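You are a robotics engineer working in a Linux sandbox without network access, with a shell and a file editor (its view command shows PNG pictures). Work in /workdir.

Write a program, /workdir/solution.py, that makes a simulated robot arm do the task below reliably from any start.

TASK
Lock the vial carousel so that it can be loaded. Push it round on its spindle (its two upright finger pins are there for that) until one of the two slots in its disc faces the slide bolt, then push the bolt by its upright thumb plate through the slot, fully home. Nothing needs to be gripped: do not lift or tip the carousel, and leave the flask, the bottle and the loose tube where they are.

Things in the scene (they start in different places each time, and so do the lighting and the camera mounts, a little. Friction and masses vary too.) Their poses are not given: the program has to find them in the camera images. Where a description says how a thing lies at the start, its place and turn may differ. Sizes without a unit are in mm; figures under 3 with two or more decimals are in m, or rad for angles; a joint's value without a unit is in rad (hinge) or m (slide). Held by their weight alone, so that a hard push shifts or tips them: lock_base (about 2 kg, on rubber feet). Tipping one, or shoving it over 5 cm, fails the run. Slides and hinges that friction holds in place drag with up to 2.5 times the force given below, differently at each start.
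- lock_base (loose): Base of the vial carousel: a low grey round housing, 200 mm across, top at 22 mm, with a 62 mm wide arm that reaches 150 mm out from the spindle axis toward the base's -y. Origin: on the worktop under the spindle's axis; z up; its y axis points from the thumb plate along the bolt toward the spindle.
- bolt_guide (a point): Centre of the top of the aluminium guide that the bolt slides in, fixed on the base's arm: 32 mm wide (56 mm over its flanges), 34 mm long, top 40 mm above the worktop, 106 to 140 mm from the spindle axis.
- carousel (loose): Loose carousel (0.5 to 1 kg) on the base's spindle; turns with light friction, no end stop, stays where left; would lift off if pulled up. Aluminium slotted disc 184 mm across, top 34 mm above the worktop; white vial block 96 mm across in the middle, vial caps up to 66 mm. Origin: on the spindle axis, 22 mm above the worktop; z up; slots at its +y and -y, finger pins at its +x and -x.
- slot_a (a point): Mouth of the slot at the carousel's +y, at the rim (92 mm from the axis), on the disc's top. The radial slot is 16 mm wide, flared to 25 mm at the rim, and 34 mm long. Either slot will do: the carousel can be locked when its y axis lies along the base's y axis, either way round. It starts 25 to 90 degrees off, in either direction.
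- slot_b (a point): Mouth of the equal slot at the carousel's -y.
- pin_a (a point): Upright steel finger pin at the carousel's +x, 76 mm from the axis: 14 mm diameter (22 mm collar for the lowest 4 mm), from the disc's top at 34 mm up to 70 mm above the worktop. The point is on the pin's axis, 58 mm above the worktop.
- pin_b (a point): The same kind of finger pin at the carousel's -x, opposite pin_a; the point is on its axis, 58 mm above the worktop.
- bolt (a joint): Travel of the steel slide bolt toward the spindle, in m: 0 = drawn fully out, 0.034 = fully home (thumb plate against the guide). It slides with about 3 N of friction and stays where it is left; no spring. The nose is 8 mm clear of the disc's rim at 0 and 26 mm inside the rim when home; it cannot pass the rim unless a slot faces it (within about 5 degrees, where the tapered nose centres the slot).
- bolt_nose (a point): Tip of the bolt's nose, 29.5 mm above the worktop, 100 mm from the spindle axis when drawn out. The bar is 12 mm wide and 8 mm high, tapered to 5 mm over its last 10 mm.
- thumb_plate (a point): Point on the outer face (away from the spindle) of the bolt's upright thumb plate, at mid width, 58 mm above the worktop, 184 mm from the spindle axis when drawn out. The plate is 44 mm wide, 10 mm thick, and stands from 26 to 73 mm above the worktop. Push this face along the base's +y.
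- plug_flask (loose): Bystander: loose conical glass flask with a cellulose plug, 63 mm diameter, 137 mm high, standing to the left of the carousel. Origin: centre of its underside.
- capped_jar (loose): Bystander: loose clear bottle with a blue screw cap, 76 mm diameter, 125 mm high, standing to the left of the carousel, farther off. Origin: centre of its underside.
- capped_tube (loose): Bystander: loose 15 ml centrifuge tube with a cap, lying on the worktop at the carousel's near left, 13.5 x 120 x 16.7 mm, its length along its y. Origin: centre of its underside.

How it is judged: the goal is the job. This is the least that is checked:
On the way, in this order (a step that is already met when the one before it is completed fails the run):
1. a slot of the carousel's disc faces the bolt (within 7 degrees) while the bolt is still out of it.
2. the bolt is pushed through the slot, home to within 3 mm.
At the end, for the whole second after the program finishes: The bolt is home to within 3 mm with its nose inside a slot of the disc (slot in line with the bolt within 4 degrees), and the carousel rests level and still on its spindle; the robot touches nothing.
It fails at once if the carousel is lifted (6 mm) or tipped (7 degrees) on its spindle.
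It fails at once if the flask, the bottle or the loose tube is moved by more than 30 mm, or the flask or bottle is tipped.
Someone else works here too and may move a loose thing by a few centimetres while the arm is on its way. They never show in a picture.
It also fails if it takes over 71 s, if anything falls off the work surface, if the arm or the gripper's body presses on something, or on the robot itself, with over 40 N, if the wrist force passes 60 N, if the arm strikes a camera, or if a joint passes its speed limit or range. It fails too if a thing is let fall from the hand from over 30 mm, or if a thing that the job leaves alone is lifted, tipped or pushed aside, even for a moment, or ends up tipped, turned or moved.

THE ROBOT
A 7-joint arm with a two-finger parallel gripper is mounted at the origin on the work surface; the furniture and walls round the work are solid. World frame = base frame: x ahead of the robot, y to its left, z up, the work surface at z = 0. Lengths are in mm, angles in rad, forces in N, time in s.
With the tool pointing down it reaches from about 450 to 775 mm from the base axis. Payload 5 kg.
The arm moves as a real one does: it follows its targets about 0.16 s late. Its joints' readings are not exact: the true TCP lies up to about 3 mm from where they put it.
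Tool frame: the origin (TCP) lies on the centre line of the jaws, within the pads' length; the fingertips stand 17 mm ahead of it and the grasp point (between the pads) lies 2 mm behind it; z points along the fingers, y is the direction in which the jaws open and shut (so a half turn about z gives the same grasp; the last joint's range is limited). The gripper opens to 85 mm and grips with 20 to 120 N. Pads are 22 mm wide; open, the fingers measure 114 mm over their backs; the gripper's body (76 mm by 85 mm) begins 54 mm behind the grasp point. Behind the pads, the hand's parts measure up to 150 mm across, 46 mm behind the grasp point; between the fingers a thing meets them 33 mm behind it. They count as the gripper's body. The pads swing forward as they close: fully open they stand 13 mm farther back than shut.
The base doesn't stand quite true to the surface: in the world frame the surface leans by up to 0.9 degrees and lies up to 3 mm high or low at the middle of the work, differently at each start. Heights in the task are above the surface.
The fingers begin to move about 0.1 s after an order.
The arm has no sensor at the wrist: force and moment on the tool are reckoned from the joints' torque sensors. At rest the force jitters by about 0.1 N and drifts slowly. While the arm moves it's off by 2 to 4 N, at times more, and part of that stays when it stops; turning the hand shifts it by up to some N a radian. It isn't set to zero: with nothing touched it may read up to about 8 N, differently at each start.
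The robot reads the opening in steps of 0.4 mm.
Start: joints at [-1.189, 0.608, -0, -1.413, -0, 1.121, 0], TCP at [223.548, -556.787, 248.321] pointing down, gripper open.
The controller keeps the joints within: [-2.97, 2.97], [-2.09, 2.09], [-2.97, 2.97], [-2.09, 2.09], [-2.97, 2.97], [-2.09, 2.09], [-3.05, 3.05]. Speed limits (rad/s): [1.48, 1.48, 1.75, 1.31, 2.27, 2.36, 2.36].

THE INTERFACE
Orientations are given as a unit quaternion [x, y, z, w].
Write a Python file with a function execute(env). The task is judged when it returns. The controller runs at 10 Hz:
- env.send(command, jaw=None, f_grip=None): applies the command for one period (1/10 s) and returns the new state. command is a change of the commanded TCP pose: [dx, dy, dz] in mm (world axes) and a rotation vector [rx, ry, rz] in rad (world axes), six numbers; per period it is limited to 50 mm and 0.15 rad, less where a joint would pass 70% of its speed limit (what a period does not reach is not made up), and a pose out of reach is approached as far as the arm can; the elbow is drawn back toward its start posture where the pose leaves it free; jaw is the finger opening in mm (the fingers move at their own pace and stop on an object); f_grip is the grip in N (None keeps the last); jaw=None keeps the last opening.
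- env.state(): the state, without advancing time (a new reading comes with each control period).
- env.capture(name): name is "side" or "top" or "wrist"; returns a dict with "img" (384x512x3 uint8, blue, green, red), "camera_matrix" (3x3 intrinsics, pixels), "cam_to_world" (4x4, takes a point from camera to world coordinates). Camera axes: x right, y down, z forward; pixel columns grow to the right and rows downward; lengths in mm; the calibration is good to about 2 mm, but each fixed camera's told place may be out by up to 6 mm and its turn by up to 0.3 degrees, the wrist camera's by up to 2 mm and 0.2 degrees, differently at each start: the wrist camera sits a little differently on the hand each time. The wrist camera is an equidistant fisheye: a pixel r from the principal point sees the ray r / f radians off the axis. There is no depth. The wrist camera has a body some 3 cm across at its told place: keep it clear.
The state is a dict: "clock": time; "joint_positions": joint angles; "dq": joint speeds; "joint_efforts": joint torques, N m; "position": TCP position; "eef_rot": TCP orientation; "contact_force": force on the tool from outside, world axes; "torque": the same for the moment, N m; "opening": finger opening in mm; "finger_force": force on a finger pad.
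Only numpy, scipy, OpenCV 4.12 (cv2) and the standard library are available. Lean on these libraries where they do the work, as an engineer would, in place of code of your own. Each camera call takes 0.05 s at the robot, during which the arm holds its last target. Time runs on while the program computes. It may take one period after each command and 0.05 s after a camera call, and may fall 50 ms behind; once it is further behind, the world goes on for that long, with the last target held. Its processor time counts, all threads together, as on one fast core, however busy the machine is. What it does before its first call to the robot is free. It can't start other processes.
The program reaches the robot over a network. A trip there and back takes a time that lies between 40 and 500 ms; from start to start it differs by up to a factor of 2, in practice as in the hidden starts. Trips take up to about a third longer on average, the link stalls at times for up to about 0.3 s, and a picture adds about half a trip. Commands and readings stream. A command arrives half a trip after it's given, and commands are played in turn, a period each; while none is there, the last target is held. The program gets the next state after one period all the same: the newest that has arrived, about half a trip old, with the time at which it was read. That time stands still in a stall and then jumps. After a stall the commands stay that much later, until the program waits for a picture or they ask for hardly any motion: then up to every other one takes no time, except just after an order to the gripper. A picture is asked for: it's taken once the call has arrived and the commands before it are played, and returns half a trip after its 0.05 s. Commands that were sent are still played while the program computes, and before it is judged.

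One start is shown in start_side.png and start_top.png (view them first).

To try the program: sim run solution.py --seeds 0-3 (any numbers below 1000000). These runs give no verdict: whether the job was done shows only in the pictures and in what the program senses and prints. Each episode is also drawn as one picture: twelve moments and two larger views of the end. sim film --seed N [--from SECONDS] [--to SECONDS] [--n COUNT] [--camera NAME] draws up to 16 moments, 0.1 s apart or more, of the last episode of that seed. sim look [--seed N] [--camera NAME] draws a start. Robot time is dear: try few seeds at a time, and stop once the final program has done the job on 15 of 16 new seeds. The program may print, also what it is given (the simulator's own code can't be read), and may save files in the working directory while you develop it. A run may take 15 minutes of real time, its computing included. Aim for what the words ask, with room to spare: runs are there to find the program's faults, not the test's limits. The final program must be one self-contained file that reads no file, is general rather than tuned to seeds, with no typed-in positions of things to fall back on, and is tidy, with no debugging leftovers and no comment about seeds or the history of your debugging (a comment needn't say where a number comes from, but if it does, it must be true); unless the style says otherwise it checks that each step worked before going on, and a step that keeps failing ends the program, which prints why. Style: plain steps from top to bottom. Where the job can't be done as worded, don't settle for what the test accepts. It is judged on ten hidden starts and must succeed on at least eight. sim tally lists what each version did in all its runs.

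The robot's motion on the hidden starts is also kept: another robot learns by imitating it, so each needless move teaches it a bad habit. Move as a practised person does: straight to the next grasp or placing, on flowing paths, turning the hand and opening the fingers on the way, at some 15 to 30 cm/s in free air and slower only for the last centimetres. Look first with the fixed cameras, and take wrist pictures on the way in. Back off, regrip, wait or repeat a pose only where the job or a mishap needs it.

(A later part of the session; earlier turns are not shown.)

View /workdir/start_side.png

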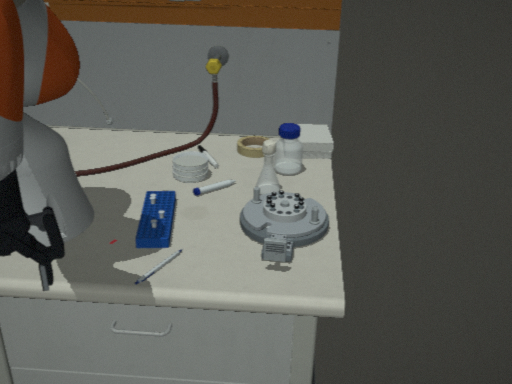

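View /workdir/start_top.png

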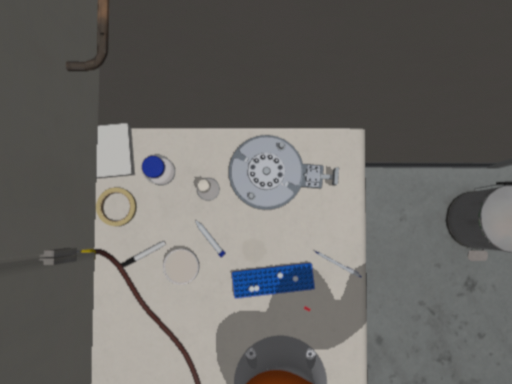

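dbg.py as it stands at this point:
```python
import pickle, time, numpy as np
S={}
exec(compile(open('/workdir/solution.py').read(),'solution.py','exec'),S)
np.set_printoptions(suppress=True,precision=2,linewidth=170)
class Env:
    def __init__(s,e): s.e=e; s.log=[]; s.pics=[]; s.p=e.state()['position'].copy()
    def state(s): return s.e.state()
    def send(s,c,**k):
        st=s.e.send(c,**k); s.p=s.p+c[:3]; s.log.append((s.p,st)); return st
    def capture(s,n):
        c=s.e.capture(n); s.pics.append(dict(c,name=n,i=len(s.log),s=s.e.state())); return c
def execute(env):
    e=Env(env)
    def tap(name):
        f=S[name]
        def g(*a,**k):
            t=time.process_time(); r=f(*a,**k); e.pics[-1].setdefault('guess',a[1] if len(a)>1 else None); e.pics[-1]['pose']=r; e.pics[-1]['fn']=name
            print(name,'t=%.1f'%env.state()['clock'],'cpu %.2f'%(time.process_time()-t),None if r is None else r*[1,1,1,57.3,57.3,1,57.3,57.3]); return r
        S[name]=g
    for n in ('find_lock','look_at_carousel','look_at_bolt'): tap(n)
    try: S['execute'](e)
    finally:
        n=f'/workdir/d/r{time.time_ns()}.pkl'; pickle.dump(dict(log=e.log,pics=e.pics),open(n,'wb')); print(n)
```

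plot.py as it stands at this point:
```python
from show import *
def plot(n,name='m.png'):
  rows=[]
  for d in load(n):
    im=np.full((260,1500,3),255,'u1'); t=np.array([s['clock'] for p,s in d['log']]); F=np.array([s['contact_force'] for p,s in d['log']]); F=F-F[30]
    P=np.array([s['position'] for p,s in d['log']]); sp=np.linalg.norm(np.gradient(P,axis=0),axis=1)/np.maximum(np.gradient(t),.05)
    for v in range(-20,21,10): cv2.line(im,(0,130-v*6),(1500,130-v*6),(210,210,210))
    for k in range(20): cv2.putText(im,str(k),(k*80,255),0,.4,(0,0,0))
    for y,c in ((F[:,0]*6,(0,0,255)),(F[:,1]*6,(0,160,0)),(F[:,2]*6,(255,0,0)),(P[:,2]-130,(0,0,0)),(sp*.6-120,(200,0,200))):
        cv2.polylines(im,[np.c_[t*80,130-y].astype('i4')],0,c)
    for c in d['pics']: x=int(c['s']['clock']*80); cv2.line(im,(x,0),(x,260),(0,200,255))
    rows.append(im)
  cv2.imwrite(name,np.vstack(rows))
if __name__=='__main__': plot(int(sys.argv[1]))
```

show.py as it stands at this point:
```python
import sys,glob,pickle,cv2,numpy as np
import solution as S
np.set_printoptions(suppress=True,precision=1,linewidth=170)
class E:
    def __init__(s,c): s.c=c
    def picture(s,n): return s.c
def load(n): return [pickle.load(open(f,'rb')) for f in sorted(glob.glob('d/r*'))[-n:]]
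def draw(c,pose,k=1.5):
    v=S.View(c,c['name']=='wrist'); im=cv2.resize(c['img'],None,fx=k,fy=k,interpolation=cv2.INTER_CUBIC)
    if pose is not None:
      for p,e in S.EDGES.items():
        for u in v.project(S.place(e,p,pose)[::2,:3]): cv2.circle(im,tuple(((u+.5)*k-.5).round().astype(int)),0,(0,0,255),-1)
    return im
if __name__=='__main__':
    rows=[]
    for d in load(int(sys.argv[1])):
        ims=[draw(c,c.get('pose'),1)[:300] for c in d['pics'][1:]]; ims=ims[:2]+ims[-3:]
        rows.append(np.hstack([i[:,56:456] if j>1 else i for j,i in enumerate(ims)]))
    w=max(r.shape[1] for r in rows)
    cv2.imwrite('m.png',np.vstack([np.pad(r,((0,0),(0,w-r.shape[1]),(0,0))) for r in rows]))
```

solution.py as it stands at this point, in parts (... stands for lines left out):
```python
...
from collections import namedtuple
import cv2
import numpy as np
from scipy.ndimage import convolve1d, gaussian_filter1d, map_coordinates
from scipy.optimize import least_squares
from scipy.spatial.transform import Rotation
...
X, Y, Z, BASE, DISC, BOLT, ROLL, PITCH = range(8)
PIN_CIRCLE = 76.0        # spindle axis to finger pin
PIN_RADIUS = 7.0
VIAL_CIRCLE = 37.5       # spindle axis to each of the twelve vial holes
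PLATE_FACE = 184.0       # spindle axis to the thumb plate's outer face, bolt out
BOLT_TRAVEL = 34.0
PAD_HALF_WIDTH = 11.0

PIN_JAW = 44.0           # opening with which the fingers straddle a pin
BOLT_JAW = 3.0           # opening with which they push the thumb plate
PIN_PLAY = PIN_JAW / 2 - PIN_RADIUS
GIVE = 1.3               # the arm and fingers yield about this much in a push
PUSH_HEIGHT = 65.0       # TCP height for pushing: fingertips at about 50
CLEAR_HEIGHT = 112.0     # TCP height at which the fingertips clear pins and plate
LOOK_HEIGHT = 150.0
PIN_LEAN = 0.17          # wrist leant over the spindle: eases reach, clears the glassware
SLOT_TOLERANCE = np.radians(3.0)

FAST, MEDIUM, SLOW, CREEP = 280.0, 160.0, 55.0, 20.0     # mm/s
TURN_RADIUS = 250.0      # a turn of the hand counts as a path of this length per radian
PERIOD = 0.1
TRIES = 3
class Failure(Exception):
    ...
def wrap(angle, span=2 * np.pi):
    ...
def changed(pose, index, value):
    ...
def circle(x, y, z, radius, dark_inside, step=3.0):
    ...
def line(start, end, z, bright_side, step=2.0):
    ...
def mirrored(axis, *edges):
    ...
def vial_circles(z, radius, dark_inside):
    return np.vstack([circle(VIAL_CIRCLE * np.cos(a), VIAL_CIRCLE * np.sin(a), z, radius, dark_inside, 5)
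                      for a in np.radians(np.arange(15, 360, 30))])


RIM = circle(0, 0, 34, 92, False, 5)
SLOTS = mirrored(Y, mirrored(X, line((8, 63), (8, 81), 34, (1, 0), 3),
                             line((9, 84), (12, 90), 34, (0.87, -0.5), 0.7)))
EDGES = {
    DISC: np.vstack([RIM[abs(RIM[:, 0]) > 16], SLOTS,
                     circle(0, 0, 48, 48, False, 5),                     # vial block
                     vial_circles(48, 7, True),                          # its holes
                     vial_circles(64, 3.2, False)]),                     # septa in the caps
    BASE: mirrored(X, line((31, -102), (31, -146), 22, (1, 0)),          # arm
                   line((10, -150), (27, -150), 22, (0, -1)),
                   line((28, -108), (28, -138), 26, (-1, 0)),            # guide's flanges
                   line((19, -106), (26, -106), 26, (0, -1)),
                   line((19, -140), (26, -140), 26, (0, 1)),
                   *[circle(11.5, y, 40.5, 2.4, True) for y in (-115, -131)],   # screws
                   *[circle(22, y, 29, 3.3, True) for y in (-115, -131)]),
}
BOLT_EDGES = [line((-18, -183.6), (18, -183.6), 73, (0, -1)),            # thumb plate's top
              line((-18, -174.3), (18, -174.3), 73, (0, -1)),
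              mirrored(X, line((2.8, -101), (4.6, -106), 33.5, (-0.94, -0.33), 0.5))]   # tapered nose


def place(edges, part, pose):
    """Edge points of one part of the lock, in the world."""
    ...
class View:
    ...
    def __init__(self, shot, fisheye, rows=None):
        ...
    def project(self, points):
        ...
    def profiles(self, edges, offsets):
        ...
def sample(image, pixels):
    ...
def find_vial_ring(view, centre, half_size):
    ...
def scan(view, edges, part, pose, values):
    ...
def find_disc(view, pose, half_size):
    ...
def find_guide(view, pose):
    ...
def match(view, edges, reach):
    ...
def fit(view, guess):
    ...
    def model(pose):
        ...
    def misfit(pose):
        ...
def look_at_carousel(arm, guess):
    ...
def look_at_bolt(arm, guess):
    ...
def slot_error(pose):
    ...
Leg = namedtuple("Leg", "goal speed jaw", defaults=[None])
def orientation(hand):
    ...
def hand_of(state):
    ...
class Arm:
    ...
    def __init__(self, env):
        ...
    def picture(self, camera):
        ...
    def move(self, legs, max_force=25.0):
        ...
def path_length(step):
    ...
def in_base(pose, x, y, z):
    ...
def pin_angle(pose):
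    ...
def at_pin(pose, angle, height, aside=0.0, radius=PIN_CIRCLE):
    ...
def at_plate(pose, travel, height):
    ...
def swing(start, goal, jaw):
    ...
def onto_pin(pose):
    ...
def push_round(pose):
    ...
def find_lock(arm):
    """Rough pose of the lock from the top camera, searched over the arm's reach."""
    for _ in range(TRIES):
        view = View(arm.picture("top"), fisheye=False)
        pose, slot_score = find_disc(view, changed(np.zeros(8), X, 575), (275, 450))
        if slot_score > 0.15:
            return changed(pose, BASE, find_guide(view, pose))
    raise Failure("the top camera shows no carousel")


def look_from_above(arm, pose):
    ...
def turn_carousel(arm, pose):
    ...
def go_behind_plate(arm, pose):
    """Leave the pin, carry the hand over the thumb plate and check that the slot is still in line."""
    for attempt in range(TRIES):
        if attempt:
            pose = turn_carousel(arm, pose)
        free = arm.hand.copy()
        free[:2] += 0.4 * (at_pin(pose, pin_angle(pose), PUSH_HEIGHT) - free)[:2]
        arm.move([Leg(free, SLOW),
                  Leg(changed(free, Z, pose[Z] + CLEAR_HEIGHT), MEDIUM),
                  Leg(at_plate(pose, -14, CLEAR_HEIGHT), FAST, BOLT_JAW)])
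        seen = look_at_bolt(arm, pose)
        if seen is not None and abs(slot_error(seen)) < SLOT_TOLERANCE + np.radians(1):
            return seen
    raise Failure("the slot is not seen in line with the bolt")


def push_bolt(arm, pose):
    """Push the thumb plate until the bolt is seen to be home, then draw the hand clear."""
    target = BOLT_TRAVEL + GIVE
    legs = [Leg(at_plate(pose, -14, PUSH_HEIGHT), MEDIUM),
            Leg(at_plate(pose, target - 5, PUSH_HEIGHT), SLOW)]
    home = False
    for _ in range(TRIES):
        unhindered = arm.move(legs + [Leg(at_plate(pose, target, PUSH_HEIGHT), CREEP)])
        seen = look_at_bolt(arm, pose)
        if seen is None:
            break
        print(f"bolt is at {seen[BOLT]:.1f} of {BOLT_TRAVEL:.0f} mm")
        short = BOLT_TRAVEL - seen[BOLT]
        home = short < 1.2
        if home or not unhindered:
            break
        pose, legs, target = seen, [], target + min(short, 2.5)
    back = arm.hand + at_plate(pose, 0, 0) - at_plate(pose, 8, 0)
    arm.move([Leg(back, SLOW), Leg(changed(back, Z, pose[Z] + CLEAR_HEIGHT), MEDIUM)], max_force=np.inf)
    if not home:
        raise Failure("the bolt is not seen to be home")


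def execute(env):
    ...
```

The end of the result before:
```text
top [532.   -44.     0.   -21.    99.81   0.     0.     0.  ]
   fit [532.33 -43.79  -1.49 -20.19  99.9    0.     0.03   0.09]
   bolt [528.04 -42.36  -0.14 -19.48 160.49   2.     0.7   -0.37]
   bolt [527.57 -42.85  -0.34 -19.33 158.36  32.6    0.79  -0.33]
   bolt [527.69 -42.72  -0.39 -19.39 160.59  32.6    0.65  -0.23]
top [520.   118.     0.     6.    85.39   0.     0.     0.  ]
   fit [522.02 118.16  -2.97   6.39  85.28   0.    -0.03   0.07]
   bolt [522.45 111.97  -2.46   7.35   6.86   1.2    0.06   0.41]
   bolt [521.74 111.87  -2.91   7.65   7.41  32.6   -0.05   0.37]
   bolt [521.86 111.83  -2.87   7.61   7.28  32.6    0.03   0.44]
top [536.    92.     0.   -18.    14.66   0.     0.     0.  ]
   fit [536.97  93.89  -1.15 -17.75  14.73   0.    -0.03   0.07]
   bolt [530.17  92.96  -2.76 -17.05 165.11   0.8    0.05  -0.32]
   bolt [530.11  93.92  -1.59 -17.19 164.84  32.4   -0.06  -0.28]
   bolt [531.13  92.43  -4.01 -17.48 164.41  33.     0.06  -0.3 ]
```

```bash
cd /workdir; sed -i 's/return changed(pose, BASE, find_guide(view, pose))/return fit(view, changed(pose, BASE, find_guide(view, pose)))[0]/; s/SLOT_TOLERANCE + np.radians(1)/SLOT_TOLERANCE + np.radians(1.5)/' solution.py; sim run dbg.py --seeds 2-5; python3 plot.py 4; cp m.png m2.png; sed -i 's/ims=ims\[:2\]+ims\[-3:\]/ims=ims[:2]+ims[-2:]/' show.py; python3 show.py 4
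```

View /workdir/m2.png

View /workdir/m.png

```text
seed 2: ran (13.67 s, 0.06 s of it while the program computed)
  peaks (forces smoothed over 0.04 s; joint_speed as a share of its limit): {'wrist_N': 9.98, 'joint_speed': 0.58}
  printed:
    find_lock t=0.3 cpu 0.13 [536.97  93.89  -1.15 -17.75  14.73   0.    -0.03   0.07]
    look_at_carousel t=3.7 cpu 0.05 [528.81  92.84  -3.43 -17.44  14.74  -0.     0.17  -0.15]
    look_at_carousel t=6.3 cpu 0.05 [528.82  93.58  -2.05 -17.59 164.23  -0.     0.16  -0.35]
    slot is +1.8 degrees from the bolt
    look_at_bolt t=9.0 cpu 0.06 [530.32  92.97  -2.62 -17.1  164.41   1.     0.22  -0.34]
    look_at_bolt t=11.2 cpu 0.05 [530.64  92.56  -4.   -17.36 164.34  33.4    0.25  -0.32]
    bolt is at 33.4 of 34 mm
    the carousel is locked
    /workdir/d/r1799214457340364821.pkl
seed 3: ran (13.9 s, 0.08 s of it while the program computed)
  peaks (forces smoothed over 0.04 s; joint_speed as a share of its limit): {'wrist_N': 13.77, 'joint_speed': 0.58}
  printed:
    find_lock t=0.4 cpu 0.14 [523.43 -14.18  -2.16  -3.75  42.57   0.     0.03   0.06]
    look_at_carousel t=3.4 cpu 0.05 [522.46  -7.02  -4.89  -3.43  42.46   0.     0.06  -0.39]
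    look_at_carousel t=6.4 cpu 0.05 [521.85  -7.23  -3.81  -3.29  -3.31   0.     0.27  -0.57]
    slot is -0.0 degrees from the bolt
    look_at_bolt t=9.1 cpu 0.05 [523.8   -6.27  -4.18  -3.72  -4.21   1.6    0.25  -0.58]
    look_at_bolt t=11.4 cpu 0.06 [523.58  -6.32  -4.36  -3.64  -4.08  33.2    0.28  -0.54]
    bolt is at 33.2 of 34 mm
    the carousel is locked
    /workdir/d/r1799214455431953457.pkl
seed 4: ran (13.45 s, 0.06 s of it while the program computed)
  peaks (forces smoothed over 0.04 s; joint_speed as a share of its limit): {'wrist_N': 20.31, 'joint_speed': 0.58}
  printed:
    find_lock t=0.3 cpu 0.11 [526.94  32.91  -2.41 -18.59  29.91   0.    -0.02   0.07]
    look_at_carousel t=3.3 cpu 0.06 [530.65  32.68  -2.3  -17.86  30.04  -0.    -0.25   0.41]
    look_at_carousel t=6.3 cpu 0.06 [530.18  32.89  -0.99 -17.55 162.8   -0.    -0.18   0.36]
    slot is +0.3 degrees from the bolt
    look_at_bolt t=8.9 cpu 0.05 [530.93  33.63  -1.24 -17.67 162.25   2.    -0.19   0.42]
    look_at_bolt t=11.1 cpu 0.05 [530.92  33.51  -2.24 -17.69 162.16  33.4   -0.15   0.49]
    bolt is at 33.4 of 34 mm
    the carousel is locked
    /workdir/d/r1799214455408136505.pkl
seed 5: ran (13.92 s, 0.07 s of it while the program computed)
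  peaks (forces smoothed over 0.04 s; joint_speed as a share of its limit): {'wrist_N': 23.3, 'joint_speed': 0.58}
  printed:
    find_lock t=0.4 cpu 0.14 [515.66 138.38  -2.4  -12.32  18.91  -0.    -0.07   0.09]
    look_at_carousel t=4.0 cpu 0.06 [515.91 138.95  -4.16 -12.09  18.95  -0.     0.41   0.06]
    look_at_carousel t=6.6 cpu 0.05 [515.51 138.92  -2.72 -12.03 -11.4    0.     0.67  -0.05]
    slot is +0.6 degrees from the bolt
    look_at_bolt t=9.3 cpu 0.05 [515.59 141.7   -3.5  -11.65 -10.85  -0.6    0.67  -0.04]
    look_at_bolt t=11.5 cpu 0.05 [515.96 142.36  -3.9  -11.87 -11.09  33.4    0.71  -0.06]
    bolt is at 33.4 of 34 mm
    the carousel is locked
    /workdir/d/r1799214455921621525.pkl
seed 2 drawn, picture: /workdir/pics/film_10_2.png
seed 3 drawn, picture: /workdir/pics/film_10_3.png
seed 4 drawn, picture: /workdir/pics/film_10_4.png
seed 5 drawn, picture: /workdir/pics/film_10_5.png
4 run
```

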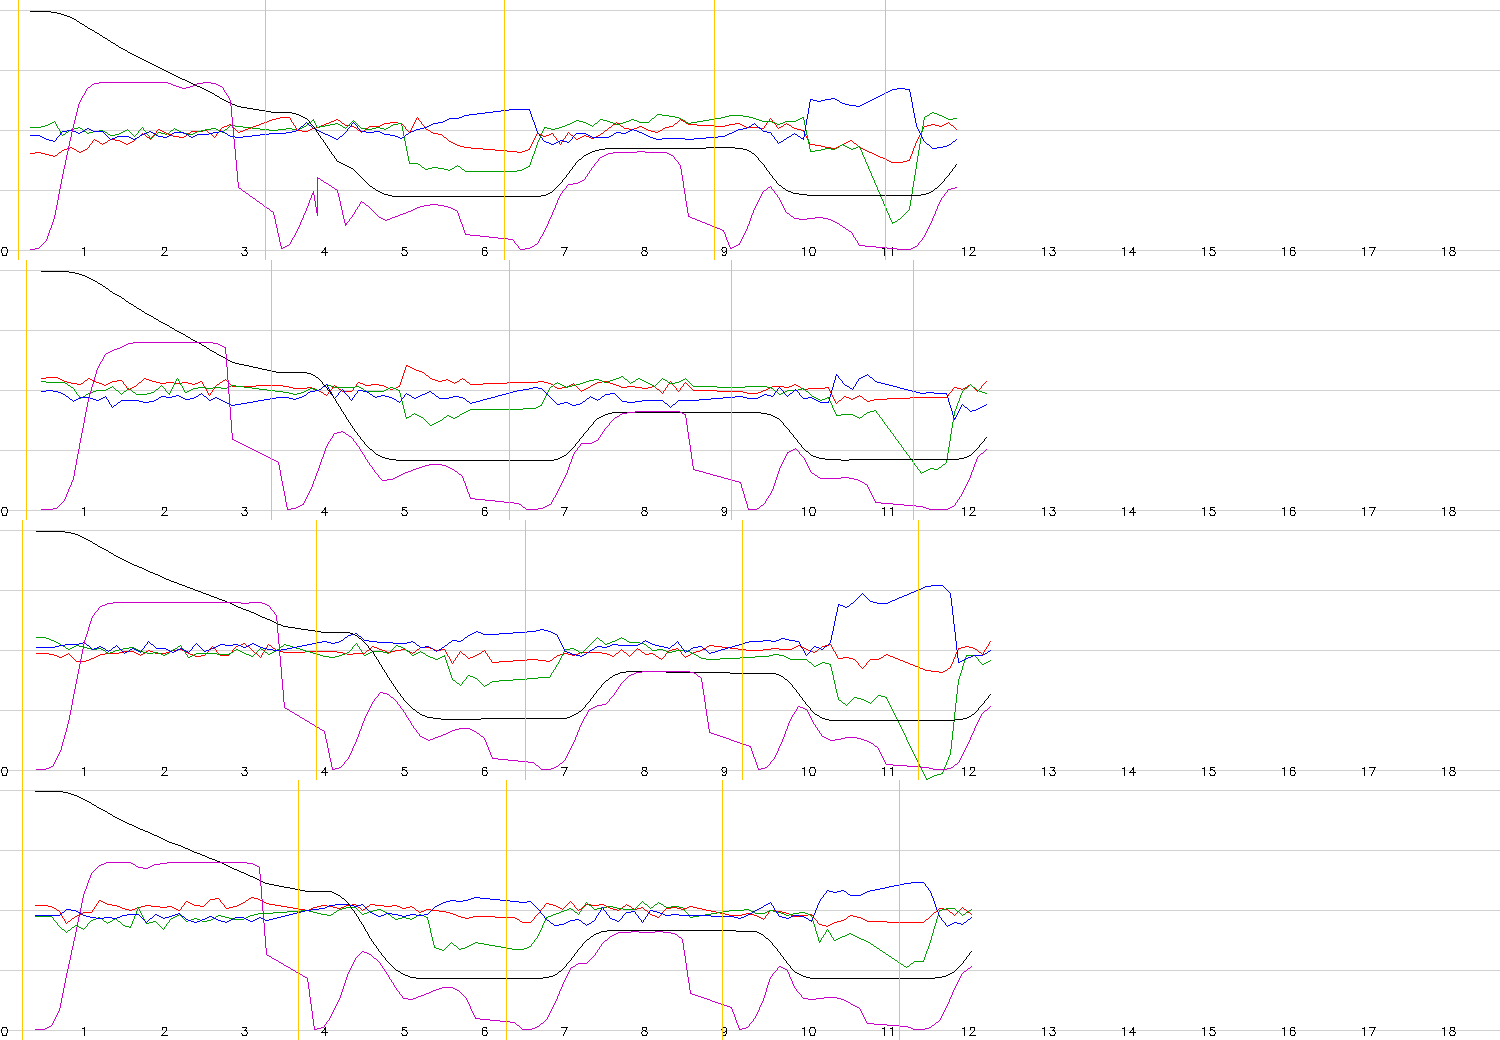

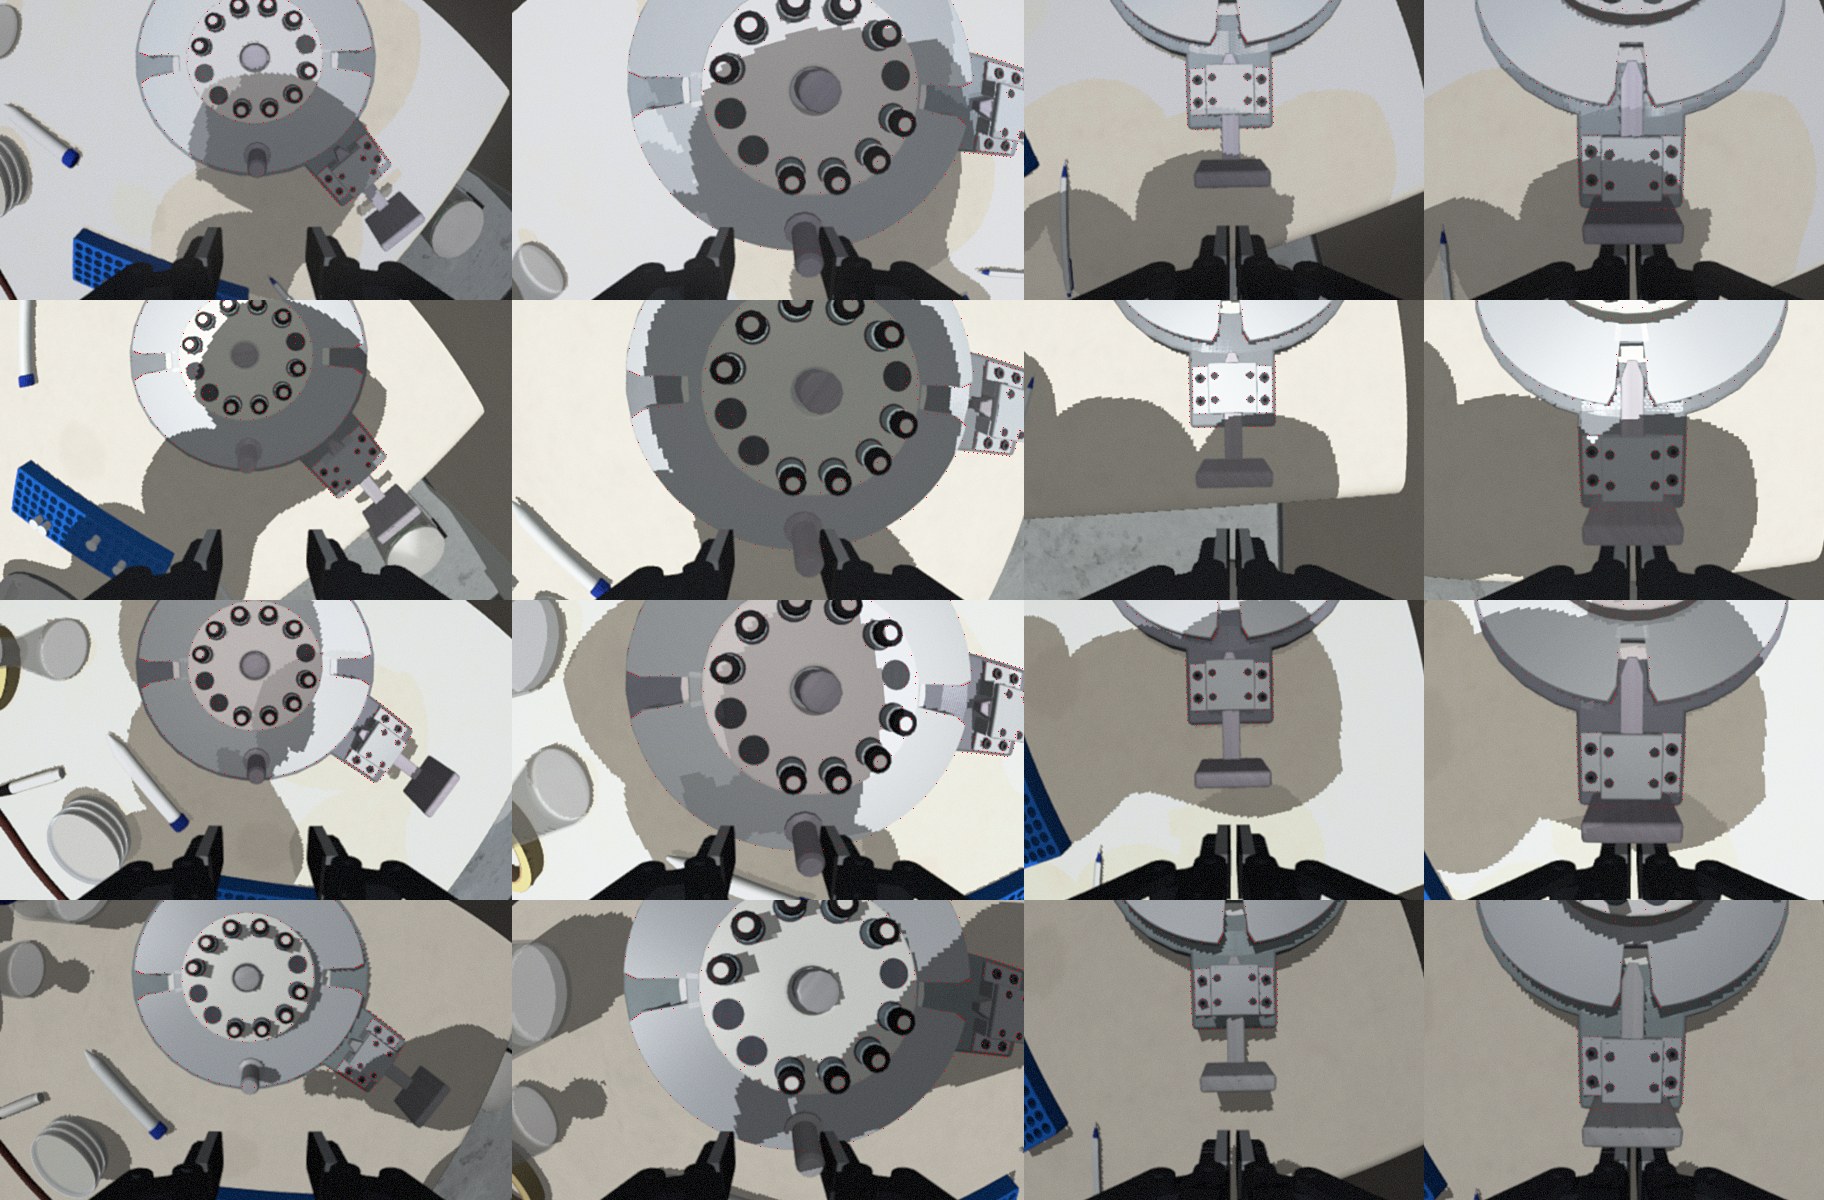

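```bash
cd /workdir; cat > t6.py <<'E'
from show import *
np.set_printoptions(precision=2)
for d in load(int(sys.argv[1])):
    for c in d['pics']:
        if c.get('fn')=='look_at_bolt':
            v=S.View(c,True); p=c['pose']; _,ag=S.fit(v,c['guess']); t=p[5]+np.arange(-2,2,.1); o=[]
            for e in S.BOLT_EDGES:
                pl=np.vstack([S.place(e,S.BOLT,S.changed(p,S.BOLT,x)) for x in t]); a,b=v.profiles(pl,np.array([-.7,.7]))[2].T
                s=((b-a)/(a+b)).reshape(len(t),-1).mean(1); j=abs(s).argmax(); o+= [t[j],s[j]]
            T=np.arange(-3,37,.2); sc=S.gaussian_filter1d(sum(abs(S.scan(v,e,S.BOLT,p,T)) for e in S.BOLT_EDGES),3)
            print('%.1f'%p[5],np.array(o),'score %.2f %.2f'%(sc.max(),sc[abs(T-p[5])>3].max()),np.array(list(ag.values())))
E
python3 t6.py 4
```

```text
2.0 [2.2  0.1  2.4  0.09 1.3  0.07] score 2.70 1.64 [0.52 1.  ]
33.4 [33.3  -0.11 33.8   0.09 33.    0.07] score 2.29 0.89 [0.33 0.94]
1.6 [1.7  0.09 1.6  0.02 1.   0.08] score 2.43 1.42 [0.62 1.  ]
33.2 [33.1  -0.1  33.6   0.02 33.1   0.09] score 1.48 0.65 [0.41 0.91]
-0.6 [-0.6   0.07 -0.1   0.16  0.4   0.1 ] score 2.63 2.14 [0.52 1.  ]
33.4 [33.3  -0.16 33.8   0.1  33.4   0.1 ] score 2.28 0.86 [0.33 0.94]
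1.0 [ 1.3  -0.08  0.6   0.12 -0.1   0.05] score 2.40 1.69 [0.75 0.97]
33.4 [33.   -0.16 33.3   0.11 33.4   0.1 ] score 2.52 1.35 [0.51 0.9 ]
```

```bash
cd /workdir; python3 - <<'E'
s=open('solution.py').read()
def rep(a,b):
    global s
    assert s.count(a)==1,a
    s=s.replace(a,b)
rep('(-18, -183.6), (18, -183.6)','(-18, -184), (18, -184)')
rep('(-18, -174.3), (18, -174.3)','(-18, -174.5), (18, -174.5)')
rep('GIVE = 1.3 ','GIVE = 1.1 ')
rep('at_plate(pose, -14, CLEAR_HEIGHT)','at_plate(pose, -RUN_UP, CLEAR_HEIGHT)')
rep('Leg(at_plate(pose, -14, PUSH_HEIGHT), MEDIUM)','Leg(at_plate(pose, -RUN_UP, PUSH_HEIGHT), MEDIUM)')
rep('PUSH_HEIGHT = 65','RUN_UP = 21.0            # level travel before the fingers meet the thumb plate\nPUSH_HEIGHT = 65')
open('solution.py','w').write(s)
E
sim run dbg.py --seeds 6-11; python3 plot.py 6; cp m.png m2.png; python3 show.py 6
```

View /workdir/m2.png

View /workdir/m.png

```text
seed 6: ran (13.88 s, 0.07 s of it while the program computed)
  peaks (forces smoothed over 0.04 s; joint_speed as a share of its limit): {'wrist_N': 11.86, 'joint_speed': 0.59}
  printed:
    find_lock t=0.3 cpu 0.13 [509.74  17.61  -1.05  -9.86  58.65  -0.    -0.04   0.08]
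    look_at_carousel t=3.3 cpu 0.05 [507.34  21.89   0.26  -9.42  58.53   0.    -0.08   0.5 ]
    look_at_carousel t=6.5 cpu 0.05 [506.49  21.33   1.17  -9.28  -8.83   0.     0.1    0.43]
    slot is +0.5 degrees from the bolt
    look_at_bolt t=9.2 cpu 0.07 [508.12  22.34   1.99  -9.45  -9.67   1.8    0.11   0.52]
    look_at_bolt t=11.5 cpu 0.06 [507.91  22.11   0.29  -9.35  -9.58  33.6    0.1    0.54]
    bolt is at 33.6 of 34 mm
    the carousel is locked
    /workdir/d/r1799214521462555256.pkl
seed 7: ran (18.65 s, 0.05 s of it while the program computed)
  peaks (forces smoothed over 0.04 s; joint_speed as a share of its limit): {'wrist_N': 19.46, 'joint_speed': 0.54}
  printed:
    find_lock t=0.3 cpu 0.10 [513.43 115.18  -1.34 -13.78 118.09   0.    -0.07   0.08]
    look_at_carousel t=4.5 cpu 0.05 [509.94 116.1   -0.66 -13.47 118.     0.     0.22  -0.22]
    look_at_carousel t=7.4 cpu 0.05 None
    look_at_carousel t=9.8 cpu 0.05 [510.16 114.81  -0.67 -13.78 -14.32   0.     0.58  -0.24]
    look_at_bolt t=13.8 cpu 0.06 [510.14 116.85  -1.14 -13.69 -14.09   2.2    0.5   -0.22]
    look_at_bolt t=16.2 cpu 0.05 [510.21 116.48  -0.38 -13.8  -14.22  33.8    0.69  -0.26]
    bolt is at 33.8 of 34 mm
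    the carousel is locked
    /workdir/d/r1799214529573476126.pkl
seed 8: ran (13.98 s, 0.06 s of it while the program computed)
  peaks (forces smoothed over 0.04 s; joint_speed as a share of its limit): {'wrist_N': 15.04, 'joint_speed': 0.57}
  printed:
    find_lock t=0.3 cpu 0.13 [539.64  74.89  -1.45   1.84  75.88   0.    -0.04   0.09]
    look_at_carousel t=3.5 cpu 0.06 [538.01  78.46  -3.49   2.41  75.87   0.    -0.25   0.22]
    look_at_carousel t=6.8 cpu 0.05 [537.21  78.41  -2.4    2.55   2.27   0.    -0.22   0.02]
    slot is -0.3 degrees from the bolt
    look_at_bolt t=9.4 cpu 0.05 [539.    78.42  -3.2    2.37   1.76   0.8   -0.19   0.07]
    look_at_bolt t=11.6 cpu 0.07 [538.55  78.02  -3.89   2.43   2.12  33.6   -0.22   0.13]
    bolt is at 33.6 of 34 mm
    the carousel is locked
    /workdir/d/r1799214529638769771.pkl
seed 9: ran (13.92 s, 0.06 s of it while the program computed)
  peaks (forces smoothed over 0.04 s; joint_speed as a share of its limit): {'wrist_N': 16.13, 'joint_speed': 0.59}
  printed:
    find_lock t=0.3 cpu 0.11 [508.94  36.35  -2.08   0.68 146.19   0.    -0.02   0.1 ]
    look_at_carousel t=3.9 cpu 0.05 [499.23  33.97  -3.61   2.07 146.23   0.    -0.37   0.15]
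    look_at_carousel t=6.5 cpu 0.05 [499.51  32.91  -2.14   2.33   1.38   0.     0.09   0.19]
    slot is -1.0 degrees from the bolt
    look_at_bolt t=9.2 cpu 0.05 [501.36  36.19  -2.22   2.22   1.77   0.2    0.     0.22]
    look_at_bolt t=11.5 cpu 0.05 [500.95  35.84  -2.11   2.32   1.88  34.     0.14   0.3 ]
    bolt is at 34.0 of 34 mm
    the carousel is locked
    /workdir/d/r1799214527820354148.pkl
seed 10: ran (14.03 s, 0.05 s of it while the program computed)
  peaks (forces smoothed over 0.04 s; joint_speed as a share of its limit): {'wrist_N': 7.53, 'joint_speed': 0.58}
  printed:
    find_lock t=0.3 cpu 0.10 [491.63 -55.26  -3.23 -16.38 118.35   0.     0.15   0.03]
    look_at_carousel t=3.6 cpu 0.05 [490.14 -54.55  -3.21 -15.87 118.32   0.     0.1    0.35]
    look_at_carousel t=6.5 cpu 0.04 [489.6  -55.76  -1.93 -16.34 161.92   0.     0.5    0.21]
    slot is -1.7 degrees from the bolt
    look_at_bolt t=9.2 cpu 0.06 [489.97 -55.95  -2.53 -16.11 162.56   1.     0.52   0.31]
    look_at_bolt t=11.6 cpu 0.06 [489.62 -56.61  -2.17 -16.08 162.53  33.6    0.64   0.37]
    bolt is at 33.6 of 34 mm
    the carousel is locked
    /workdir/d/r1799214545313965392.pkl
seed 11: ran (13.6 s, 0.06 s of it while the program computed)
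  peaks (forces smoothed over 0.04 s; joint_speed as a share of its limit): {'wrist_N': 7.99, 'joint_speed': 0.58}
  printed:
    find_lock t=0.4 cpu 0.11 [518.81 -34.74  -1.88 -20.01  22.76  -0.     0.03   0.09]
    look_at_carousel t=3.3 cpu 0.06 [524.32 -33.26  -5.54 -19.32  22.74  -0.    -0.37  -0.09]
    look_at_carousel t=6.1 cpu 0.05 [524.02 -32.04  -4.23 -19.52 162.27  -0.    -0.22  -0.41]
    slot is +1.8 degrees from the bolt
    look_at_bolt t=8.8 cpu 0.07 [526.06 -33.47  -0.25 -19.46 162.24   4.    -0.3   -0.38]
    look_at_bolt t=11.2 cpu 0.07 [525.63 -33.05  -4.02 -18.87 162.76  33.4   -0.12  -0.49]
    bolt is at 33.4 of 34 mm
    the carousel is locked
    /workdir/d/r1799214553893680643.pkl
seed 6 drawn, picture: /workdir/pics/film_16_6.png
seed 7 drawn, picture: /workdir/pics/film_16_7.png
seed 8 drawn, picture: /workdir/pics/film_16_8.png
seed 9 drawn, picture: /workdir/pics/film_16_9.png
seed 10 drawn, picture: /workdir/pics/film_16_10.png
seed 11 drawn, picture: /workdir/pics/film_16_11.png
6 run
```

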